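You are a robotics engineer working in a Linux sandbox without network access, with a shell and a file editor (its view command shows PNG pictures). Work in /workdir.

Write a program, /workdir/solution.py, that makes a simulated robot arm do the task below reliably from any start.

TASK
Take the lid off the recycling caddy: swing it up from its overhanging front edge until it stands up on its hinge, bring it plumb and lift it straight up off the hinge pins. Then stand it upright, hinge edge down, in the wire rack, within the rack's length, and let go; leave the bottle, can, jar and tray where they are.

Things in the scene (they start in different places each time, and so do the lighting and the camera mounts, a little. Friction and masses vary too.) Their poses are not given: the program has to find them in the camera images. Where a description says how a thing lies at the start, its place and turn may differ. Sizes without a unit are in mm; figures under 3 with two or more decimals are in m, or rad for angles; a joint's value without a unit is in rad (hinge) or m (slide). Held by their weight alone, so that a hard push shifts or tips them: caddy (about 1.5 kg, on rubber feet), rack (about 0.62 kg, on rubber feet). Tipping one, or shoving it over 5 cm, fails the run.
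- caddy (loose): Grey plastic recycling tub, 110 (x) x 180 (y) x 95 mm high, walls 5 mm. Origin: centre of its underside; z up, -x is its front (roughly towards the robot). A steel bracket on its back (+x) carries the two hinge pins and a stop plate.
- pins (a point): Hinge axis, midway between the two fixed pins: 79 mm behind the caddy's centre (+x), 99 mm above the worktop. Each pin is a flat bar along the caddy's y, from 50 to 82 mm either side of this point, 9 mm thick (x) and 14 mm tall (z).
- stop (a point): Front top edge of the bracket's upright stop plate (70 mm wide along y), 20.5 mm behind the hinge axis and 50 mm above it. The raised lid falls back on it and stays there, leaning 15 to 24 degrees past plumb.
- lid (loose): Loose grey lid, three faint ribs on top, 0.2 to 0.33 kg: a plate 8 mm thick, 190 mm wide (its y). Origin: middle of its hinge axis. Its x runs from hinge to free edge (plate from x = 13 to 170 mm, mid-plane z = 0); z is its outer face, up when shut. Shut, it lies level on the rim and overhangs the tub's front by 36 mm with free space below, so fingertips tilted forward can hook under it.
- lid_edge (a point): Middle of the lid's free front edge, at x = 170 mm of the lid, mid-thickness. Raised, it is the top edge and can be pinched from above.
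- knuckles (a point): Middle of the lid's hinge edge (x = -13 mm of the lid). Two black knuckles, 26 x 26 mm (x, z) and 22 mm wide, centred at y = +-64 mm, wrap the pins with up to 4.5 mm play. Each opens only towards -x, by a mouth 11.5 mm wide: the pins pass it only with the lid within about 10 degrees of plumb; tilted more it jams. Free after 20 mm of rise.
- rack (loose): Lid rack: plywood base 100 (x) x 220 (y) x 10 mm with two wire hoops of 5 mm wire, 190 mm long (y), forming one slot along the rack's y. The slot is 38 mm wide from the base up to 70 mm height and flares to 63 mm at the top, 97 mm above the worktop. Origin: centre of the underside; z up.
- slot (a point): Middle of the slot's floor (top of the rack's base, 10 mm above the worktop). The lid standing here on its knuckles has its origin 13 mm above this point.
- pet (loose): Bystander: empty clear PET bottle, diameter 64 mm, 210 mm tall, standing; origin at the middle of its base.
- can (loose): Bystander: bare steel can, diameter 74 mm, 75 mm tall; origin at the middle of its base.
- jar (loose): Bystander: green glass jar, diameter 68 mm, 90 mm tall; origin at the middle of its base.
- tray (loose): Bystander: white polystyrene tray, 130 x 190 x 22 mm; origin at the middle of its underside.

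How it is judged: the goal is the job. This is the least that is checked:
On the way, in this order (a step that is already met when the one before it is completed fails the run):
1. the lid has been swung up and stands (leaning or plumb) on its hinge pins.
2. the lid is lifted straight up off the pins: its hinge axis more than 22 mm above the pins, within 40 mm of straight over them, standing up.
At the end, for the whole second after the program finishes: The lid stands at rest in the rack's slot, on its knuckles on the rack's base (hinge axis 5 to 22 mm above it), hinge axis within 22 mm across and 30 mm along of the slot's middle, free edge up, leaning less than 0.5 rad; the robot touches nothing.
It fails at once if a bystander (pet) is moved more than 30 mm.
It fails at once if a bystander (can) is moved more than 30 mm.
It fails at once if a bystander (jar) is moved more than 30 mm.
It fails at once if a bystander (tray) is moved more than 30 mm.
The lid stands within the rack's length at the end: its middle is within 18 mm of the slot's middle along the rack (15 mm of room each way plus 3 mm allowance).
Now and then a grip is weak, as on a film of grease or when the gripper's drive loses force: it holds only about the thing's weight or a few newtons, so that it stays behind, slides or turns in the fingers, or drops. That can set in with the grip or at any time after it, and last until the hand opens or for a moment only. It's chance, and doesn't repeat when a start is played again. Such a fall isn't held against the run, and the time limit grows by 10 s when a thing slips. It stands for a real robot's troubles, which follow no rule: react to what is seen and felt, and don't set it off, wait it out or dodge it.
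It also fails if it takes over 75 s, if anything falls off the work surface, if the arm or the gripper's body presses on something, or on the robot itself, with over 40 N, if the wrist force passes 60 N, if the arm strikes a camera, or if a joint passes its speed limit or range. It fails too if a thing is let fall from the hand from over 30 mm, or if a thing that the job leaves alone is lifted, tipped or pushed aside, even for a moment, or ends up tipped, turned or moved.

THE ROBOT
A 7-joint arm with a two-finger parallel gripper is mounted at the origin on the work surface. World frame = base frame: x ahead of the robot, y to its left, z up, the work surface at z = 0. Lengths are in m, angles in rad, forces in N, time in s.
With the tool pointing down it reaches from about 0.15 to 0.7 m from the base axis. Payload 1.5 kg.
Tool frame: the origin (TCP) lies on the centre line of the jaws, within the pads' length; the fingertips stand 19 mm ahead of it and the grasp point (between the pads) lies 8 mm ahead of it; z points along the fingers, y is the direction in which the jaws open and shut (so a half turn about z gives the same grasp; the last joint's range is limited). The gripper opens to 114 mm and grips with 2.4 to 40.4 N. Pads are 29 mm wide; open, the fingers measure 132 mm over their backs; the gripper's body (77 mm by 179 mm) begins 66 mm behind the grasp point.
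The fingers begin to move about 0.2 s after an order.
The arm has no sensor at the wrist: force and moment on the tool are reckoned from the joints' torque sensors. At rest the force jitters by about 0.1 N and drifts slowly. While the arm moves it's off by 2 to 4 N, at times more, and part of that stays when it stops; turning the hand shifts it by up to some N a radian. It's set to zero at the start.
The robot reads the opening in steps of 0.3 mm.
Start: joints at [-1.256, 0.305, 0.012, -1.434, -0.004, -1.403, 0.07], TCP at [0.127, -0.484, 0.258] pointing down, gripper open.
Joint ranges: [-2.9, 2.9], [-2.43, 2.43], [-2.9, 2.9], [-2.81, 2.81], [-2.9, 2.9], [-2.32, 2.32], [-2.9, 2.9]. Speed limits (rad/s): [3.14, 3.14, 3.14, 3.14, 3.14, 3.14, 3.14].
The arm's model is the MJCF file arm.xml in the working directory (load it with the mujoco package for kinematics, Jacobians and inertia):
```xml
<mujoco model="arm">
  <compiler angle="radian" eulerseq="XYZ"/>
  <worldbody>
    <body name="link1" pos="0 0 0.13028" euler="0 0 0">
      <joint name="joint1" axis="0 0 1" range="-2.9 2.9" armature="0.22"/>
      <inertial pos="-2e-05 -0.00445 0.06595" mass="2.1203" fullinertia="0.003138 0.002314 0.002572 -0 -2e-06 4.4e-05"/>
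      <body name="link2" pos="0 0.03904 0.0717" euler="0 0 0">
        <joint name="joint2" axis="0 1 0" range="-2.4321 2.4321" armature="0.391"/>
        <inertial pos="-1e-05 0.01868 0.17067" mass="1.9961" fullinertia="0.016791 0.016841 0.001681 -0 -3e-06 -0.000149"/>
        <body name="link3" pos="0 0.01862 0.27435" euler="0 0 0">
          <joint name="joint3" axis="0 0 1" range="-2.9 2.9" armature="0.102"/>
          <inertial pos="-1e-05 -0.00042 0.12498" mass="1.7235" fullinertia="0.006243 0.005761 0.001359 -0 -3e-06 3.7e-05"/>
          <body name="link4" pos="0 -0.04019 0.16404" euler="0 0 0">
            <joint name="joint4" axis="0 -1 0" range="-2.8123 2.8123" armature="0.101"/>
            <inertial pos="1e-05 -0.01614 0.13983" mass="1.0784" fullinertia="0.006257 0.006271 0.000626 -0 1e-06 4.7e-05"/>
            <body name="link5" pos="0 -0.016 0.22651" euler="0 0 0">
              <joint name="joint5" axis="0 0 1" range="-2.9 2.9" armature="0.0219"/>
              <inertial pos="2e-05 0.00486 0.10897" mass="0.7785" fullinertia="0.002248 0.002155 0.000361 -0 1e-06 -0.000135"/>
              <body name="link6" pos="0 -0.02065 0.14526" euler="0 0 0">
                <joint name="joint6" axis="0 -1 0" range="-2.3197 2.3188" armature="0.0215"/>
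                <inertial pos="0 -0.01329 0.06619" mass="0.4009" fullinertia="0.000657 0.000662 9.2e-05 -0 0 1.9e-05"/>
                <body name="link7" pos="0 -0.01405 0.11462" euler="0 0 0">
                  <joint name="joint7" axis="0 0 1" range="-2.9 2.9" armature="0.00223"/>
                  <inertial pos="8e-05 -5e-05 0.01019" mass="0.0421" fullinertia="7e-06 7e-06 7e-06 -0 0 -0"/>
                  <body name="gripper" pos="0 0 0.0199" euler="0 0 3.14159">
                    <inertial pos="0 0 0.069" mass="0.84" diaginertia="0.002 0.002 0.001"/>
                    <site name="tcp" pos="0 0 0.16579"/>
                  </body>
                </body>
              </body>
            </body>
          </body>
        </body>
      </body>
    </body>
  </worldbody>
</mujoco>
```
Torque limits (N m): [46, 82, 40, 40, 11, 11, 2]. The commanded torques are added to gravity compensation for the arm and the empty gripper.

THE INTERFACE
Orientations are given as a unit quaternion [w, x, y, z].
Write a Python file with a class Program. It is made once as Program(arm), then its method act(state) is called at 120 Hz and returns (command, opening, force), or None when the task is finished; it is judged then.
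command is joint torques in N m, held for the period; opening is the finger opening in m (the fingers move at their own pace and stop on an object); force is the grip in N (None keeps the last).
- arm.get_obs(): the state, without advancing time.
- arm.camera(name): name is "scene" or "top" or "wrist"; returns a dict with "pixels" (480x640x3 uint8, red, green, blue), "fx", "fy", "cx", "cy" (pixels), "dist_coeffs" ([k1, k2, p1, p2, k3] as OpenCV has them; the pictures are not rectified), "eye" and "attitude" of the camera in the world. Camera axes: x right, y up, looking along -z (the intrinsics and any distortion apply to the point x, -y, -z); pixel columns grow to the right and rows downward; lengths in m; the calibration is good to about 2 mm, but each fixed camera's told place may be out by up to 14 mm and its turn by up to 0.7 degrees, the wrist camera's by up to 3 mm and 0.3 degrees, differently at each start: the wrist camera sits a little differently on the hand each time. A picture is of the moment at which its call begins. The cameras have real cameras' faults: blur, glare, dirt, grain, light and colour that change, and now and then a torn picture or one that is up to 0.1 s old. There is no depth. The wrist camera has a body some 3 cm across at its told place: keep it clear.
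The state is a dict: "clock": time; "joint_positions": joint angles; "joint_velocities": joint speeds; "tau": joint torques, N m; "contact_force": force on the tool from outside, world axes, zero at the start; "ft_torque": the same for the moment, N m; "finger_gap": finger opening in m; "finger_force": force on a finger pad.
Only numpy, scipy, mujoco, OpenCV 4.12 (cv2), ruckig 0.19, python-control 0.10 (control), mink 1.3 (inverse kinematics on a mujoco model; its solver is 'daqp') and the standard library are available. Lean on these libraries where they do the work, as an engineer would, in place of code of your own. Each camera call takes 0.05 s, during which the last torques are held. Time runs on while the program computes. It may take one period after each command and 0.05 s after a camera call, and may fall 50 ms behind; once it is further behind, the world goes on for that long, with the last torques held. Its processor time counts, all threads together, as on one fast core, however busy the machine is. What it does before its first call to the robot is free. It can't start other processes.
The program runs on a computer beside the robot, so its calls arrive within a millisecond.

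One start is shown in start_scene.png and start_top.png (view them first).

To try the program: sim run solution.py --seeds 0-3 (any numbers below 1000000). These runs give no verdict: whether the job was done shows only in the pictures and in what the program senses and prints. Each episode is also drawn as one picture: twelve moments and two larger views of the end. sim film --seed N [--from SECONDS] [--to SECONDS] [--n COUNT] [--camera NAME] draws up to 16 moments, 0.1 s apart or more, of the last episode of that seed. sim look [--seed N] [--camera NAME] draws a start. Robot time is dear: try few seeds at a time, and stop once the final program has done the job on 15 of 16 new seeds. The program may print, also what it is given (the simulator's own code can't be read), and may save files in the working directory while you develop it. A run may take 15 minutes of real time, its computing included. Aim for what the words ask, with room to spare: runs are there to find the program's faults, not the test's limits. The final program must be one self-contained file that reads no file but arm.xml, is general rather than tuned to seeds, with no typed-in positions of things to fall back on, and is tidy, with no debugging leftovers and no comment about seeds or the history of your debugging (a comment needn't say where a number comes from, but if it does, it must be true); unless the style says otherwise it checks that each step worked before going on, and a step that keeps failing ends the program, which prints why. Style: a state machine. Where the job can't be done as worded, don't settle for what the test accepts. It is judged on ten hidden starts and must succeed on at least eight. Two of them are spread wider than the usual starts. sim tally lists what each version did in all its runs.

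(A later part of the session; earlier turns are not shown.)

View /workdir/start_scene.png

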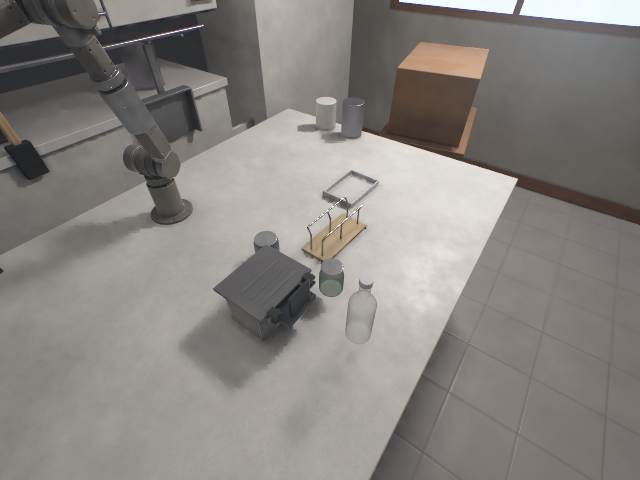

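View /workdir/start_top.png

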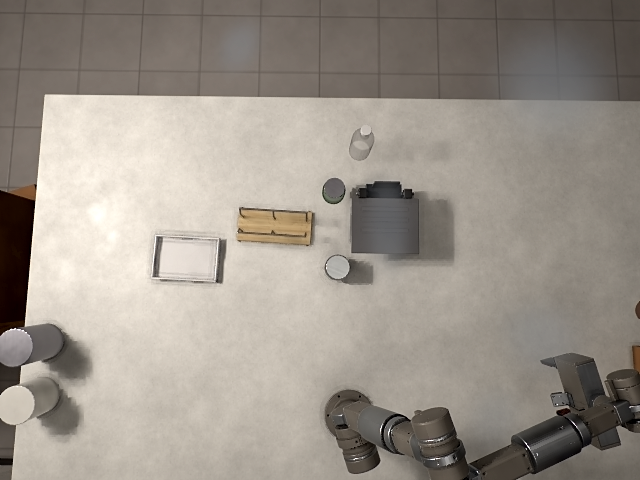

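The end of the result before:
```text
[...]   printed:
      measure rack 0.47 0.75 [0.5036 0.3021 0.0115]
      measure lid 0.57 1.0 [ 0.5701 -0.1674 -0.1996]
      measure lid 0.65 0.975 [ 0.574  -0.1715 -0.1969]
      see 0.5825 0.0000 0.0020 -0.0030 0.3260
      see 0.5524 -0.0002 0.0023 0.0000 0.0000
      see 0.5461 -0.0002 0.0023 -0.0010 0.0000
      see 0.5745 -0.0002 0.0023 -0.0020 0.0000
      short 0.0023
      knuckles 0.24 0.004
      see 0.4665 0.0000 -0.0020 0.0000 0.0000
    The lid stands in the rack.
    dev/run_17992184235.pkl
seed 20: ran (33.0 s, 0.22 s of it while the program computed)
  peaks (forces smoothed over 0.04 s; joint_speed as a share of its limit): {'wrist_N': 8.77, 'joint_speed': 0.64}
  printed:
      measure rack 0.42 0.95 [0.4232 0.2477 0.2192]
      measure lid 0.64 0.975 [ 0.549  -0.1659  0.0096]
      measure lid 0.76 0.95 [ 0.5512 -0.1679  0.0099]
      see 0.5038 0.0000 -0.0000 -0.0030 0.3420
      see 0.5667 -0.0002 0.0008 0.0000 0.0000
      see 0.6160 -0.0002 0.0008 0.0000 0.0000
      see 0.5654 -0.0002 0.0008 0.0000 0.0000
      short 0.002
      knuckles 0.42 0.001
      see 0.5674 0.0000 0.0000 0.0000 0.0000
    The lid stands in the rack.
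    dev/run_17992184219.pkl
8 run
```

```bash
cd /workdir; python dev/show.py dev/run_17992184204.pkl; cat > dev/stress.py <<'E'
import sys;sys.path.insert(0,'.')
from solution import *
import pickle,glob
K=Kinematics();rng=np.random.default_rng(0)
def gain(g):return lambda p:np.clip(p*g,0,255)
D=dict(none=lambda p:p,g14=gain(1.4),g18=gain(1.8),dark=lambda p:np.clip(p*.35+rng.normal(0,5,p.shape),0,255),blur=lambda p:cv2.GaussianBlur(p,(0,0),2.5),noise=lambda p:np.clip(p+rng.normal(0,14,p.shape),0,255),veil=lambda p:p*.45+130)
R={(k,n):[] for k in D for n in('rack','lid')}
for f in sorted(glob.glob('dev/run_*'))[1:]:
    log,shots,*_=pickle.load(open(f,'rb'));ff=[l[0]['finger_force'] for l in log if l[2] in('CARRY',)]
    if ff and min(ff)<33:print('weak',f,min(ff))
    done=set()
    for c,s,st,r in shots:
        if not s.startswith('FIND') or s in done:continue
        done.add(s);pl=SHUT_LID if 'LID' in s else RACK_BASE
        for k,d in D.items():
            v=View(dict(r,pixels=np.uint8(d(np.float32(r['pixels'])))));sc,p=search_plate(v,pl,K.hand_frame(st['joint_positions'])[0],.12,.0025);su,p=fit_plate(v,pl,p)
            if k=='none':p0=p
            R[k,pl.name].append('%.2f/%.1f/%.1f'%(sc,su,1e3*np.hypot(p.x-p0.x,p.y-p0.y)))
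for k in sorted(R,key=lambda k:k[1]):print(k,*R[k])
E
python dev/stress.py
```

View /tmp/m.png

```text
('none', 'lid') 0.29/0.5/0.0 0.70/1.0/0.0 0.61/0.9/0.0 0.55/0.9/0.0 0.74/1.0/0.0 0.73/0.9/0.0 0.64/1.0/0.0 0.54/0.9/0.0 0.65/1.0/0.0 0.49/1.0/0.0 0.65/0.9/0.0 0.72/0.9/0.0 0.60/0.9/0.0 0.56/1.0/0.0 0.73/1.0/0.0 0.74/1.0/0.0 0.65/1.0/0.0 0.56/1.0/0.0
('g14', 'lid') 0.30/0.4/26.3 0.71/1.0/0.0 0.61/1.0/0.1 0.56/0.9/0.0 0.70/1.0/0.1 0.70/1.0/0.3 0.63/1.0/0.0 0.53/0.9/0.1 0.62/1.0/0.1 0.50/1.0/0.1 0.63/0.9/0.1 0.71/1.0/0.1 0.59/0.9/0.2 0.50/1.0/0.0 0.73/1.0/0.1 0.75/1.0/0.0 0.65/1.0/0.0 0.56/1.0/0.1
('g18', 'lid') 0.25/0.3/8.3 0.71/1.0/0.0 0.43/0.8/0.7 0.51/0.9/0.3 0.38/1.0/0.4 0.40/0.8/0.9 0.43/0.9/0.5 0.33/0.8/0.4 0.35/0.9/0.6 0.49/1.0/0.1 0.50/0.8/0.5 0.54/0.9/0.9 0.50/0.9/0.4 0.30/0.8/0.4 0.73/1.0/0.1 0.75/1.0/0.2 0.65/1.0/0.1 0.56/1.0/0.0
('dark', 'lid') 0.26/0.4/20.9 0.66/0.9/0.1 0.59/0.9/0.0 0.51/1.0/0.1 0.72/1.0/0.1 0.71/1.0/0.1 0.61/1.0/0.0 0.51/0.9/0.3 0.63/1.0/0.1 0.46/0.9/0.4 0.61/0.9/0.1 0.68/0.9/0.1 0.57/0.9/0.2 0.54/1.0/0.1 0.69/1.0/0.0 0.70/1.0/0.1 0.61/1.0/0.2 0.53/1.0/0.0
('blur', 'lid') 0.24/0.6/21.8 0.67/1.0/0.3 0.57/0.9/0.6 0.50/0.7/0.6 0.73/1.0/0.3 0.70/0.9/0.4 0.60/0.9/0.3 0.50/0.8/0.2 0.62/0.9/0.3 0.44/0.7/0.7 0.60/0.9/0.6 0.67/1.0/0.4 0.57/0.8/0.4 0.50/0.9/0.1 0.69/1.0/0.4 0.70/0.9/0.5 0.61/0.9/0.2 0.52/0.9/0.2
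('noise', 'lid') 0.31/0.5/30.7 0.69/0.9/0.1 0.60/0.9/0.0 0.54/0.9/0.1 0.73/1.0/0.0 0.73/1.0/0.1 0.62/0.9/0.1 0.53/0.9/0.3 0.64/1.0/0.1 0.49/1.0/0.0 0.63/0.9/0.1 0.70/0.9/0.0 0.60/0.9/0.3 0.56/1.0/0.0 0.72/1.0/0.0 0.72/1.0/0.1 0.62/1.0/0.1 0.55/1.0/0.1
('veil', 'lid') 0.08/0.4/89.0 0.47/1.0/0.0 0.40/1.0/0.1 0.35/0.9/0.2 0.57/1.0/0.1 0.56/0.9/0.1 0.45/0.9/0.1 0.36/0.9/0.2 0.48/1.0/0.1 0.28/1.0/0.1 0.45/0.9/0.1 0.51/1.0/0.1 0.41/0.9/0.3 0.38/1.0/0.1 0.48/1.0/0.1 0.50/1.0/0.0 0.43/1.0/0.2 0.31/1.0/0.1
('none', 'rack') 0.00/0.4/0.0 0.52/0.8/0.0 0.38/0.7/0.0 0.54/0.9/0.0 0.51/0.7/0.0 0.42/0.9/0.0 0.32/0.9/0.0 0.49/0.7/0.0 0.44/0.8/0.0 0.51/0.9/0.0 0.48/0.8/0.0 0.50/0.7/0.0 0.53/1.0/0.0 0.48/0.7/0.0 0.60/0.7/0.0 0.24/0.7/0.0 0.44/0.9/0.0 0.48/1.0/0.0
('g14', 'rack') 0.00/0.4/2.2 0.53/0.8/0.0 0.39/0.7/0.3 0.55/0.9/0.1 0.52/0.7/0.1 0.43/0.9/0.0 0.34/0.9/0.2 0.50/0.7/0.1 0.46/0.7/0.1 0.52/0.9/0.1 0.48/0.8/0.1 0.51/0.7/0.0 0.53/1.0/0.1 0.49/0.7/0.1 0.61/0.7/0.1 0.26/0.7/18.4 0.46/0.9/0.2 0.50/1.0/0.1
('g18', 'rack') 0.01/0.4/4.4 0.54/0.8/0.1 0.37/0.6/1.3 0.55/0.9/0.1 0.55/0.8/1.6 0.37/0.9/0.2 0.39/0.9/0.1 0.49/0.8/1.0 0.52/1.0/6.9 0.52/0.9/0.1 0.28/0.9/4.7 0.55/0.6/4.6 0.55/1.0/0.2 0.49/0.7/0.4 0.62/0.7/0.0 0.26/0.7/18.3 0.48/0.9/0.1 0.50/0.9/0.1
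('dark', 'rack') 0.01/0.5/30.3 0.43/0.6/1.1 0.30/0.5/3.9 0.44/0.7/1.0 0.45/0.7/1.5 0.32/0.5/3.1 0.28/0.5/0.8 0.40/0.5/1.0 0.34/0.6/7.7 0.48/0.7/0.5 0.40/0.6/0.5 0.46/0.5/5.1 0.42/0.8/0.8 0.39/0.7/6.0 0.48/0.5/2.0 0.20/0.4/14.1 0.32/0.7/0.3 0.34/0.6/0.9
('blur', 'rack') 0.00/0.4/4.1 0.45/0.8/0.8 0.41/0.7/5.7 0.45/0.7/10.1 0.51/0.7/2.9 0.34/0.7/1.9 0.25/0.6/1.3 0.49/0.7/0.6 0.36/0.7/6.5 0.45/0.8/0.3 0.48/0.8/0.6 0.52/0.7/0.3 0.42/0.7/0.8 0.46/0.7/5.6 0.56/0.7/0.7 0.25/0.7/19.7 0.33/0.7/1.6 0.44/0.7/1.8
('noise', 'rack') 0.00/0.4/13.8 0.48/0.7/0.9 0.36/0.7/1.3 0.51/0.7/0.2 0.52/0.7/2.3 0.44/0.6/0.5 0.33/0.6/0.4 0.49/0.5/0.4 0.40/0.6/7.1 0.49/0.6/2.1 0.46/0.5/0.6 0.48/0.5/2.9 0.54/0.8/0.4 0.50/0.6/7.5 0.59/0.7/2.4 0.26/0.5/19.2 0.38/0.6/1.1 0.45/0.6/1.4
('veil', 'rack') 0.00/0.5/48.0 0.04/0.8/0.1 0.06/0.7/0.9 0.07/1.0/0.2 0.09/0.7/2.2 0.06/0.9/0.2 0.04/0.9/0.4 0.07/0.7/5.2 0.06/0.9/18.7 0.06/0.9/0.6 0.08/0.8/0.3 0.08/0.7/5.7 0.07/1.0/0.5 0.07/0.7/0.7 0.05/0.7/1.2 0.02/0.7/18.8 0.04/0.8/10.0 0.04/0.9/0.7
```

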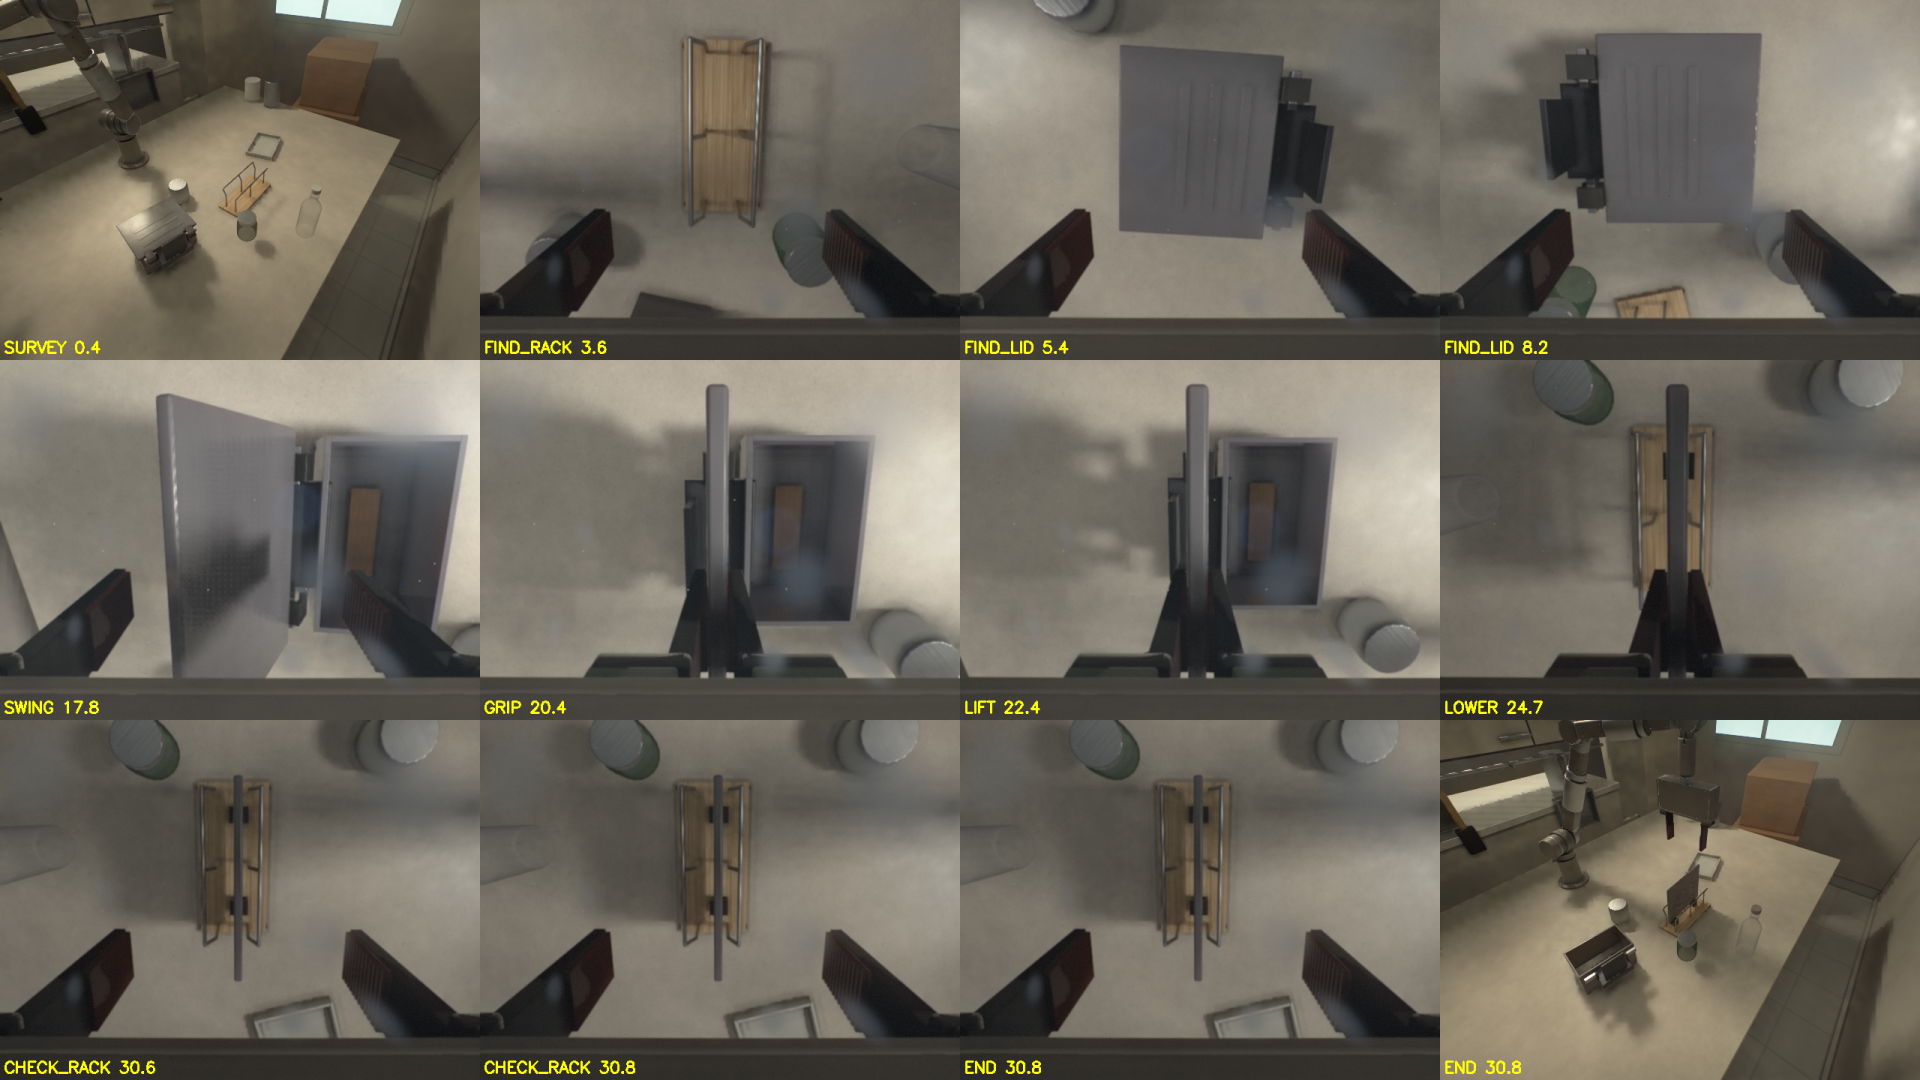

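```bash
cd /workdir; python - <<'E'
s=open('solution.py').read()
def rep(a,b):
    global s
    assert s.count(a)==1,a
    s=s.replace(a,b)
rep('''def fit_plate(view, plate, place):
    """Fit a plate's outline to the picture's edges: (share of it that fits, place)."""
    pieces, per_piece, step = 10, 8, 0.0004
''','''def fit_shut_lid(view, place):
    """Fit the lid's outline to the picture's edges; None if too little of it fits."""
    plate, pieces, per_piece = SHUT_LID, 10, 8
''')
rep("across = np.arange(-window, window + step / 2, step)","across = steps(-window, window, 0.0004)")
rep('''            fall = -np.gradient(profiles.reshape(pieces, per_piece, -1).mean(1), axis=1)
            if not plate.signed:
                fall = np.abs(fall)
            offsets += list(across[fall.argmax(1)])
''','''            slopes = np.gradient(profiles.reshape(pieces, per_piece, -1).mean(1), axis=1)
            offsets += list(across[np.abs(slopes).argmax(1)])
''')
rep('''    return float(np.mean(np.abs(fit.fun[:-1]) < 0.0015)), place
''','''    support = np.mean(np.abs(fit.fun[:-1]) < 0.0015)
    print('  lid support', support, np.round(place, 4))
    return place if support > 0.65 else None


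def fit_rack(view, place):
    """Fit a patch of wood crossed by two rails to the picture; None if it fits poorly."""
    origin, axes = place.frame(RACK_FLOOR)
    ahead, left = np.meshgrid(steps(-0.085, 0.085, 0.002), steps(-0.145, 0.145, 0.0025))
    floor = origin + ahead[..., None] * axes[:, 0] + left[..., None] * axes[:, 1]
    wood = view.sample(RACK_BASE.colour, view.project(floor)).ravel()
    floor = floor.reshape(-1, 3)
    # Where each line of sight passes the height of the rails.
    upper = view.eye + (floor - view.eye) * (view.eye[2] - RAIL_HEIGHT) / (view.eye[2] - RACK_FLOOR)

    def misfit(unknowns):
        origin, axes = Place(*unknowns[:3]).frame(0.0)
        inside = expit((RACK_BASE.half - np.abs((floor - origin) @ axes)[:, :2]) / 0.0012).prod(1)
        rail = np.exp(-((np.abs((upper - origin) @ axes[:, 0]) - RAIL_OFFSET) / 0.003) ** 2)
        return unknowns[3] + unknowns[4] * inside * (1 - unknowns[5] * rail) - wood

    fit = least_squares(misfit, [*place, np.median(wood), 2 * wood.std(), 0.5],
                        x_scale=[0.01, 0.01, 0.1, 0.1, 0.1, 1.0], xtol=1e-4, max_nfev=30)
    explained = 1 - fit.fun.var() / (wood.var() + 1e-9)
    print('  rack explained %.2f' % explained, np.round(fit.x, 4))
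    return Place(*fit.x[:3]) if explained > 0.4 and fit.x[4] > 0 else None
''')
rep("from scipy.spatial.transform import Rotation\n","from scipy.spatial.transform import Rotation\nfrom scipy.special import expit\n")
rep("RACK_FLOOR, RACK_TOP = 0.010, 0.097\n","RACK_FLOOR, RACK_TOP = 0.010, 0.097\nRAIL_HEIGHT, RAIL_OFFSET = 0.095, 0.034\n")
rep("(0.6, 0.4, -1.0), 0.08","(0.6, 0.4, -1.0), 0.06")
rep('''            support, place = fit_plate(view, plate, place)
            print('  measure', plate.name, round(score, 2), support, np.round(place, 4))
            return place if score > 0.2 and support > 0.5 else None
''','''            if plate is RACK_BASE:
                return fit_rack(view, place)
            return fit_shut_lid(view, place) if score > 0.15 else None
''')
a=s.index("def steps(low");b=s.index("# ---------------------------------------------------------------------------- arm control")
st=s[a:b];s=s[:a]+s[b:];rep("def rotation(axis",st+"def rotation(axis")
open('solution.py','w').write(s)
s=open('dev/stress.py').read()
s=s.replace("su,p=fit_plate(v,pl,p)","t=time.time();p=fit_rack(v,p) if pl is RACK_BASE else None;su=time.time()-t\n            if p is None:R[k,pl.name].append('NONE');continue").replace("import pickle,glob","import pickle,glob,time,solution;solution.print=lambda *a:EX.append(a[0][-4:]);EX=[]").replace("if not s.startswith('FIND')","if c!='wrist' or s!='FIND_RACK'").replace("'%.2f/%.1f/%.1f'%(sc,su,","'%.2f/%s/%.1f'%(sc,EX[-1],")
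s=s.replace("if k=='none':p0=p","if k=='none':p0=p;print(np.round(1e3*(np.array(p)-_[1]),1),'%.2fs'%su)")
open('dev/stress.py','w').write(s)
E
python dev/stress.py; python dev/coarse2.py | awk '{printf "%s ", $0; print ""}' | cut -c1-3,63-130 | paste - - 
```

```text
[-0.1  0.8 -1.1] 0.09s
[-0.2 -0.4 -3.6] 0.16s
[-0.1  1.   3.3] 0.23s
[ 0.4 -0.2 -4.2] 0.07s
[ 4.3 -0.7 -0.3] 0.09s
[-0.5  0.9  6.2] 0.05s
[-0.1  1.   2.6] 0.14s
[-5.6 -1.7  0.4] 0.15s
[-0.6  0.9 -1.4] 0.20s
[-8.7  0.3  2.3] 0.07s
[10.2 -1.5 -1.9] 0.18s
[0.8 1.5 0.6] 0.20s
[-0.  -0.6  3.1] 0.11s
[5.5 0.4 3. ] 0.10s
[ 4.9 -2.2 -0.5] 0.20s
[ 8.4 -0.4 -1.9] 0.07s
[-1.9 -0.1 -4.8] 0.14s
[-9.2  0.9  2.3] 0.17s
('none', 'lid')
('g14', 'lid')
('g18', 'lid')
('dark', 'lid')
('blur', 'lid')
('noise', 'lid')
('veil', 'lid')
('none', 'rack') 0.54/0.97/0.0 0.58/0.96/0.0 0.46/0.94/0.0 0.60/0.98/0.0 0.58/0.97/0.0 0.48/0.94/0.0 0.41/0.97/0.0 0.56/0.95/0.0 0.55/0.96/0.0 0.57/0.98/0.0 0.54/0.95/0.0 0.57/0.97/0.0 0.59/0.96/0.0 0.54/0.98/0.0 0.67/0.98/0.0 0.35/0.95/0.0 0.54/0.97/0.0 0.55/0.97/0.0
('g14', 'rack') 0.25/0.53/5.0 0.59/0.96/0.0 0.47/0.94/0.0 0.61/0.98/0.0 0.58/0.97/0.0 0.48/0.94/0.0 0.42/0.97/0.0 0.56/0.95/0.1 0.56/0.96/0.0 0.58/0.98/0.0 0.55/0.94/0.0 0.58/0.97/0.0 0.60/0.96/0.0 0.55/0.98/0.0 0.68/0.97/0.1 0.35/0.95/0.0 0.55/0.97/0.0 0.56/0.97/0.0
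('g18', 'rack') NONE 0.59/0.96/0.0 0.50/0.82/1.5 0.62/0.98/0.0 0.62/0.93/0.1 0.48/0.87/0.2 0.44/0.96/0.2 0.59/0.85/2.5 0.58/0.92/0.2 0.58/0.98/0.1 0.38/0.91/0.1 0.62/0.94/0.6 0.62/0.96/0.2 0.56/0.97/0.7 0.68/0.97/0.1 0.35/0.95/0.1 0.56/0.97/0.0 0.57/0.97/0.0
('dark', 'rack') 0.52/0.91/0.0 0.52/0.77/0.0 0.43/0.82/0.3 0.54/0.83/0.1 0.55/0.88/0.3 0.42/0.84/0.2 0.34/0.82/0.1 0.51/0.86/0.4 0.49/0.84/0.1 0.52/0.83/0.0 0.51/0.85/0.1 0.53/0.88/0.1 0.51/0.85/0.2 0.52/0.88/0.1 0.61/0.76/0.2 0.29/0.56/8.8 0.47/0.74/0.1 0.47/0.78/0.1
('blur', 'rack') 0.46/0.96/0.0 0.51/0.96/0.2 0.51/0.93/0.2 0.52/0.97/0.1 0.58/0.96/0.2 0.40/0.93/0.1 0.33/0.95/0.1 0.56/0.95/0.3 0.46/0.95/0.2 0.52/0.97/0.1 0.55/0.95/0.1 0.59/0.96/0.1 0.48/0.95/0.1 0.53/0.97/0.1 0.63/0.98/0.2 0.37/0.94/0.1 0.41/0.97/0.1 0.50/0.96/0.0
('noise', 'rack') 0.54/0.91/0.1 0.59/0.78/0.1 0.47/0.82/0.2 0.61/0.84/0.1 0.57/0.88/0.1 0.50/0.85/0.1 0.36/0.83/0.0 0.53/0.86/0.2 0.51/0.84/0.0 0.58/0.83/0.1 0.51/0.85/0.1 0.56/0.88/0.1 0.62/0.85/0.1 0.54/0.88/0.1 0.66/0.77/0.1 0.39/0.72/0.1 0.46/0.74/0.1 0.50/0.78/0.1
('veil', 'rack') 0.17/0.97/0.4 0.07/0.94/0.4 0.09/0.93/0.4 0.11/0.98/0.5 0.14/0.96/0.1 0.10/0.94/0.2 0.06/0.96/0.4 0.12/0.94/0.6 0.10/0.95/0.2 0.10/0.97/0.5 0.12/0.96/0.1 0.13/0.97/0.4 0.12/0.97/0.3 0.11/0.97/0.4 0.08/0.93/1.1 0.04/0.88/0.7 0.07/0.97/0.5 0.07/0.96/0.4
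0 0 [ 0.55  -0.19   0.052] 0.71 [ 0.551 -0.209  0.122] 0.13 	1 0 [0.386 0.239 0.017]    0.57 [ 0.401  0.185 -0.087] 0.12 
2 0 [ 0.518 -0.129 -0.227] 0.75 [ 0.513 -0.147 -0.157] 0.12 	3 0 [ 0.578  0.202 -0.157] 0.71 [ 0.54   0.214 -0.157] 0.12 
4 0 [ 0.566 -0.267 -0.192] 0.72 [ 0.591 -0.291 -0.157] 0.12 	5 0 [ 0.514  0.303 -0.192] 0.56 [ 0.489  0.247 -0.157] 0.12 
6 0 [ 0.629 -0.196 -0.087] 0.71 [ 0.646 -0.223 -0.017] 0.12 	7 0 [0.389 0.295 0.122]    0.67 [0.37  0.279 0.227]    0.12 
8 0 [ 0.425 -0.053 -0.087] 0.60 [ 0.447 -0.095 -0.087] 0.13 	9 0 [0.588 0.088 0.157]    0.65 [0.584 0.041 0.227]    0.12 
10 4 [ 0.606 -0.122  0.087] 0.66 [ 0.577 -0.154  0.192] 0.12 	11 9 [0.597 0.085 0.192]    0.59 [ 0.387 -0.247 -0.192] 0.12 
12 5 [ 0.59   0.299 -0.192] 0.66 [ 0.581  0.253 -0.157] 0.12 	13 2 [ 0.488  0.12  -0.227] 0.63 [ 0.499  0.085 -0.262] 0.12 
14 1 [0.623 0.261 0.087]    0.70 [0.572 0.216 0.087]    0.12 	15 4 [ 0.456 -0.278 -0.122] 0.72 [ 0.459 -0.301 -0.052] 0.12 
16 7 [0.522 0.219 0.157]    0.68 [0.525 0.193 0.192]    0.12 	17 1 [ 0.434 -0.166  0.052] 0.69 [ 0.449 -0.17   0.052] 0.12 
18 7 [ 0.562  0.133 -0.017] 0.66 [0.548 0.127 0.017]    0.12 	19 4 [0.479 0.326 0.017]    0.62 [ 0.494  0.254 -0.017] 0.12 
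20 3 [0.427 0.277 0.227]    0.67 [0.393 0.202 0.297]    0.12 	21 6 [ 0.429 -0.098 -0.157] 0.64 [ 0.447 -0.145 -0.087] 0.12 
22 9 [0.541 0.227 0.157]    0.62 [0.547 0.207 0.192]    0.12 	23 2 [ 0.44  -0.034 -0.157] 0.65 [ 0.446 -0.06  -0.157] 0.12 
24 6 [ 0.408  0.125 -0.192] 0.70 [ 0.41   0.097 -0.157] 0.12 	25 7 [ 0.439 -0.184  0.157] 0.72 [ 0.407 -0.195  0.087] 0.12 
26 2 [ 0.458 -0.144 -0.192] 0.71 [ 0.471 -0.159 -0.122] 0.12 	27 3 [ 0.412  0.302 -0.122] 0.69 [ 0.422  0.275 -0.192] 0.12 
28 3 [ 0.556 -0.191  0.157] 0.74 [ 0.605 -0.226  0.227] 0.12 	29 6 [ 0.467 -0.346 -0.052] 0.71 [ 0.462 -0.322 -0.087] 0.11 
30 5 [ 0.6   -0.054 -0.122] 0.73 [ 0.623 -0.093 -0.157] 0.11 	31 3 [ 0.537  0.133 -0.157] 0.71 [ 0.563  0.097 -0.122] 0.11 
32 8 [0.486 0.164 0.087]    0.74 [0.448 0.141 0.122]    0.11 	33 1 [ 0.605  0.262 -0.017] 0.67 [0.568 0.231 0.052]    0.11 
34 8 [ 0.529 -0.232  0.122] 0.76 [ 0.554 -0.272  0.262] 0.11 	35 8 [0.421 0.28  0.192]    0.69 [0.439 0.223 0.227]    0.11 
36 3 [ 0.448 -0.232  0.122] 0.74 [ 0.476 -0.294  0.157] 0.11 	37 9 [ 0.567  0.207 -0.192] 0.64 [ 0.595  0.17  -0.192] 0.11 
38 5 [ 0.561 -0.252 -0.017] 0.65 [ 0.569 -0.248  0.017] 0.11 	39 0 [ 0.602  0.253 -0.122] 0.56 [ 0.61   0.197 -0.122] 0.11 
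40 3 [ 0.438  0.146 -0.052] 0.59 [ 0.442  0.136 -0.052] 0.11 	41 5 [ 0.612 -0.097  0.017] 0.72 [ 0.606 -0.117  0.052] 0.11 
42 1 [ 0.467 -0.194  0.087] 0.71 [ 0.456 -0.232  0.157] 0.11 	43 5 [ 0.476 -0.195 -0.122] 0.67 [ 0.493 -0.222 -0.122] 0.11 
44 8 [ 0.491 -0.251 -0.017] 0.75 [ 0.488 -0.269 -0.157] 0.11 	45 0 [ 0.413 -0.176  0.017] 0.62 [ 0.403 -0.196  0.017] 0.12 
46 2 [ 0.51  -0.28   0.122] 0.66 [ 0.477 -0.304  0.122] 0.12 	47 8 [ 0.647 -0.09   0.157] 0.72 [ 0.646 -0.116  0.157] 0.12
```

```bash
cd /workdir; python - <<'E'
s=open('solution.py').read()
def rep(a,b,n=1):
    global s
    assert s.count(a)==n,(a,s.count(a))
    s=s.replace(a,b)
rep("explained > 0.4","explained > 0.5")
rep("JAM_FORCE, TOUCH_FORCE, BUMP_FORCE = 9.0, 6.0, 10.0","TOUCH_FORCE, BUMP_FORCE = 6.0, 10.0")
rep("""        robot, trail = self.robot, []
        start, calm = robot.pose.z, robot.force[2]
""","""        robot, start, trail = self.robot, self.robot.pose.z, []
""")
rep(" or calm - robot.force[2] > JAM_FORCE","")
rep("GRIP_FORCE, REGRIP_GAP = 0.048, 35.0, 0.050","GRIP_FORCE, RELEASE_GAP = 0.048, 35.0, 0.055")
rep('''    def let_go(self):
        self.robot.load = 0.0
        yield from self.robot.set_gap(FULL_GAP)
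        if self.robot.gap < FULL_GAP - 0.01:
''','''    def let_go(self, gap=RELEASE_GAP):
        self.robot.load = 0.0
        yield from self.robot.set_gap(max(gap, self.robot.opening))
        if self.robot.gap < gap - 0.01:
''')
rep("yield from self.let_go()                # the far","yield from self.let_go(FULL_GAP)        # the far")
rep('''        self.robot.load = 0.0
        yield from self.robot.set_gap(REGRIP_GAP)
''','''        yield from self.let_go()
''')
a=s.index("    def rise_clear");b=s.index("    def check_of_stand")
s=s[:a]+'''    def withdraw(self, place):
        """Let go, rise straight past the lid's top edge and look down on a place."""
        robot = self.robot
        yield from self.let_go()
        pose, top = robot.pose, self.stand.height + LID_FRONT + FINGERTIP + 0.025
        if pose.z < top:
            yield from robot.travel(within_reach(
                lambda tilt: pose._replace(z=top, tilt=pose.tilt + tilt), 0.2), 0.2)
        yield from robot.travel(view_pose(place, self.grasp.spin, HIGH_VIEW))
        yield from self.let_go(FULL_GAP)

'''+s[b:]
rep('''        yield from self.let_go()
        yield from self.rise_clear()
        return State.CHECK_RACK''','''        yield from self.let_go()
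        return State.CHECK_RACK''')
rep('''        yield from self.let_go()
        yield from self.rise_clear()
        yield from self.robot.travel(view_pose(self.slot, self.grasp.spin, HIGH_VIEW))
''','''        yield from self.withdraw(self.slot)
''')
rep('''        yield from self.let_go()
        yield from self.rise_clear()
        middle = self.hinge.moved(-LID_CENTRE)
''','''        middle = self.hinge.moved(-LID_CENTRE)
        yield from self.withdraw(middle)
''')
rep('''        clear = self.grasp.carry_pose(self.hinge.moved(-0.045), height)
        path = bezier(robot.pose, clear, clear,
                      self.grasp.carry_pose(self.target().moved(-0.03), height),
                      self.grasp.carry_pose(self.target(), height))
''','''        guides = (self.hinge.moved(-0.045), self.hinge.moved(-0.09),
                  self.target().moved(-0.08), self.target())
        path = bezier(robot.pose, *(self.grasp.carry_pose(place, height) for place in guides))
''')
rep('''        self.slip = min(self.slip, LIFT)
        short = yield from self.set_down(place, height)
        if short > 0.012 and height == PIN_HEIGHT and self.holding():
            return self.retry("the lid is off the pins and will not go back on", State.LIFT)
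''','''        yield from self.set_down(place, height)
        yield from self.update_slip()
        if self.holding() and self.height_above(place, height) > 0.012:
            return self.retry("the lid will not go back down", State.LIFT)
''')
rep('''        """Lower the lid until it meets something; return how far above the height it did."""
        robot = self.robot
        goal = self.grasp.pose(place, height + self.slip)
        calm = robot.force[2]
        yield from robot.move(goal.shifted([0, 0, -0.014]), 0.025,
                              lambda: robot.force[2] - calm > TOUCH_FORCE or not self.holding())
        return robot.hand_frame()[0][2] - goal.z
''','''        """Lower the lid until it meets something, at most a little past a height."""
        robot, calm = self.robot, self.robot.force[2]
        yield from robot.move(self.grasp.pose(place, height + self.slip - OVERSHOOT), 0.025,
                              lambda: robot.force[2] - calm > TOUCH_FORCE or not self.holding())

    def height_above(self, place, height):
        """How far the held lid's hinge axis is above a height."""
        return self.robot.hand_frame()[0][2] - self.slip - self.grasp.pose(place, height).z
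''')
rep('''        short = yield from self.set_down(self.target(), SEATED)
        print('  short', round(short, 4))
''','''        yield from self.set_down(self.target(), SEATED)
        print('  short', round(self.height_above(self.target(), SEATED), 4))
''')
rep("if short > 0.02:","if self.height_above(self.target(), SEATED) > 0.015:")
rep("steps(-GRIP_DEPTH, 0.0, 0.001)","steps(-GRIP_DEPTH, OVERSHOOT, 0.001)")
rep("self.slip = max(-(yield from self.see_lid(match)).rise, 0.0)","self.slip = -(yield from self.see_lid(match)).rise")
rep("LIFT = 0.038\n","LIFT = 0.038\nOVERSHOOT = 0.014                       # how far past its expected height to feel for a support\n")
open('solution.py','w').write(s)
E
python -m pyflakes solution.py
python - <<'E'
import pickle,glob,numpy as np
o=[]
for f in sorted(glob.glob('/workdir/dev/run_*'))[1:]:
    log=pickle.load(open(f,'rb'))[0];s=np.zeros(3);m=(0,'')
    for l in log:
        s+=.02*(l[3]-s)
        if l[2] not in('LOWER','RELEASE','LIFT','PUT_BACK'):m=max(m,(round(float(np.linalg.norm(l[3]-s)),1),l[2]))
    o.append(m)
print(o)
E
cat > dev/fault4.py <<'E'

# ======== fault injection: full roll; a false slip report makes it put the freed lid back on the pins; first placement off centre ========
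_Logged = Program
_choose = choose_grasp
def choose_grasp(h, s): return _choose(h, s)._replace(roll=float(np.copysign(np.radians(20), h.y)))
class Program(_Logged):
    def update_slip(s):
        yield from super().update_slip()
        if s.state is State.LIFT and s.tries[State.LIFT] == 1: s.slip = 0.0125
    def enter(s, state):
        if state is State.CARRY and not s.tries[state]: s.true = s.slot; s.slot = s.slot.moved(0.004, 0.022)
        if state is State.CHECK_RACK: s.slot = s.true
        super().enter(state)
E
cat solution.py dev/tail.py dev/fault4.py > trial.py; sim run trial.py --seeds 23; python dev/show.py
```

View /tmp/m.png

```text
[(4.8, 'FIND_LID'), (3.7, 'FIND_LID'), (2.9, 'CHECK_RACK'), (3.0, 'SWING'), (2.9, 'FIND_LID'), (3.7, 'FIND_LID'), (4.1, 'FIND_LID'), (3.0, 'GRIP'), (2.8, 'GRIP'), (2.8, 'SURVEY'), (2.4, 'CARRY'), (3.3, 'SURVEY'), (2.4, 'SWING'), (2.9, 'FIND_LID'), (3.0, 'SWING'), (2.5, 'SWING'), (4.1, 'FIND_LID'), (2.9, 'SWING')]
seed 23: ran (52.76 s, 0.41 s of it while the program computed)
  peaks (forces smoothed over 0.04 s; joint_speed as a share of its limit): {'wrist_N': 7.64, 'joint_speed': 0.64}
  printed:
    0.57 -> FIND_RACK
      rack explained 0.91 [ 0.4443 -0.0544 -0.1248  0.041   0.2056  0.9803]
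    3.30 -> FIND_LID
      lid support 0.95 [ 0.574   0.1881 -0.1725]
      lid support 0.925 [ 0.5734  0.1884 -0.169 ]
    7.87 -> SWING
      see 0.4043 0.0000 -0.0020 0.0030 0.3140
    17.25 -> GRIP
      see 0.4782 0.0003 0.0008 0.0000 0.0000
    19.93 -> LIFT
      see 0.4930 0.0003 0.0008 0.0000 0.0000
    LIFT: the lid slipped 12 mm; going to PUT_BACK.
    21.84 -> PUT_BACK
      see 0.4864 0.0003 0.0008 0.0000 0.0000
    25.19 -> GRIP
      see 0.4918 0.0003 0.0013 0.0000 0.0000
    27.11 -> LIFT
      see 0.4879 0.0003 0.0013 0.0000 0.0000
    29.02 -> CARRY
    30.89 -> LOWER
      see 0.3961 0.0003 0.0013 0.0000 0.0000
      short 0.0019
    33.37 -> RELEASE
    34.29 -> CHECK_RACK
      knuckles 0.41 0.026
      see 0.5056 0.0000 0.0230 0.0000 0.0240
    CHECK_RACK: the lid stands 23 mm off centre; going to CAGE.
    37.67 -> CAGE
    40.71 -> GRIP
      see 0.3576 -0.0002 0.0003 0.0000 0.0000
    43.12 -> LIFT
      see 0.3751 0.0000 0.0003 0.0000 0.0000
    45.03 -> LOWER
      see 0.3677 0.0000 0.0003 0.0000 0.0000
      short -0.0002
    47.04 -> RELEASE
    47.97 -> CHECK_RACK
      knuckles 0.33 0.000
      see 0.4549 0.0000 -0.0010 0.0000 0.0000
    51.36 -> DONE
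    The lid stands in the rack.
    dev/run_17992187739.pkl
seed 23 drawn, picture: /workdir/pics/film_24_23.png
1 run
```

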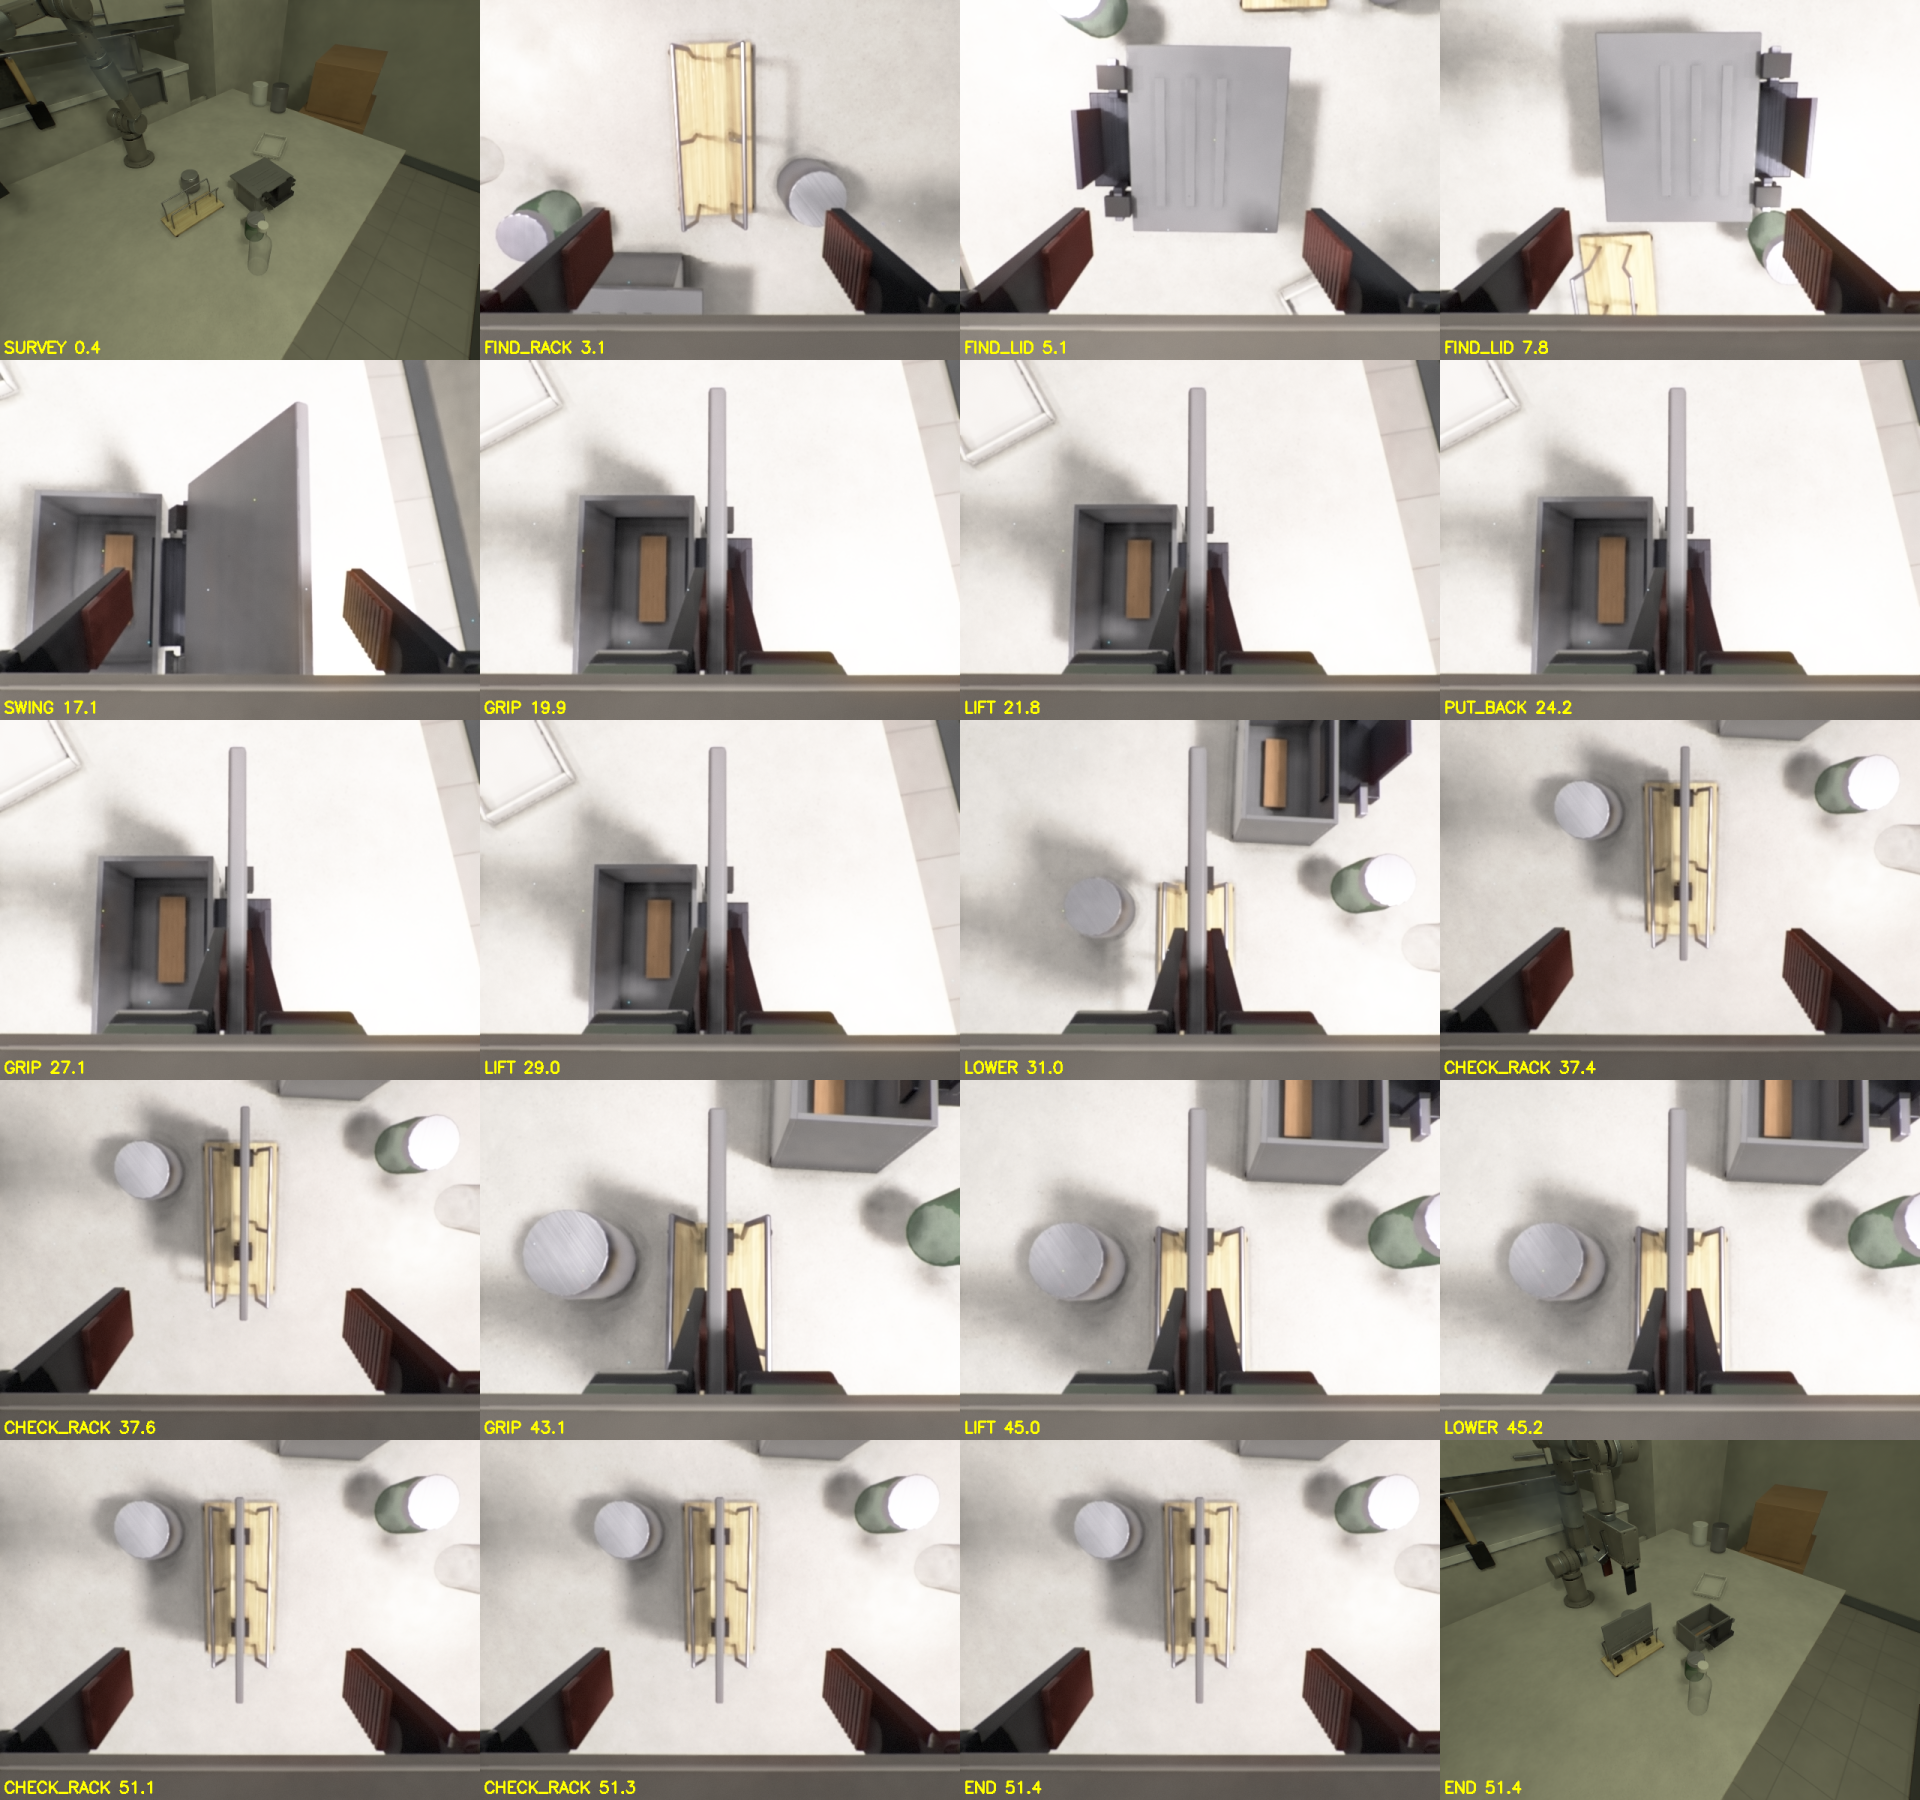

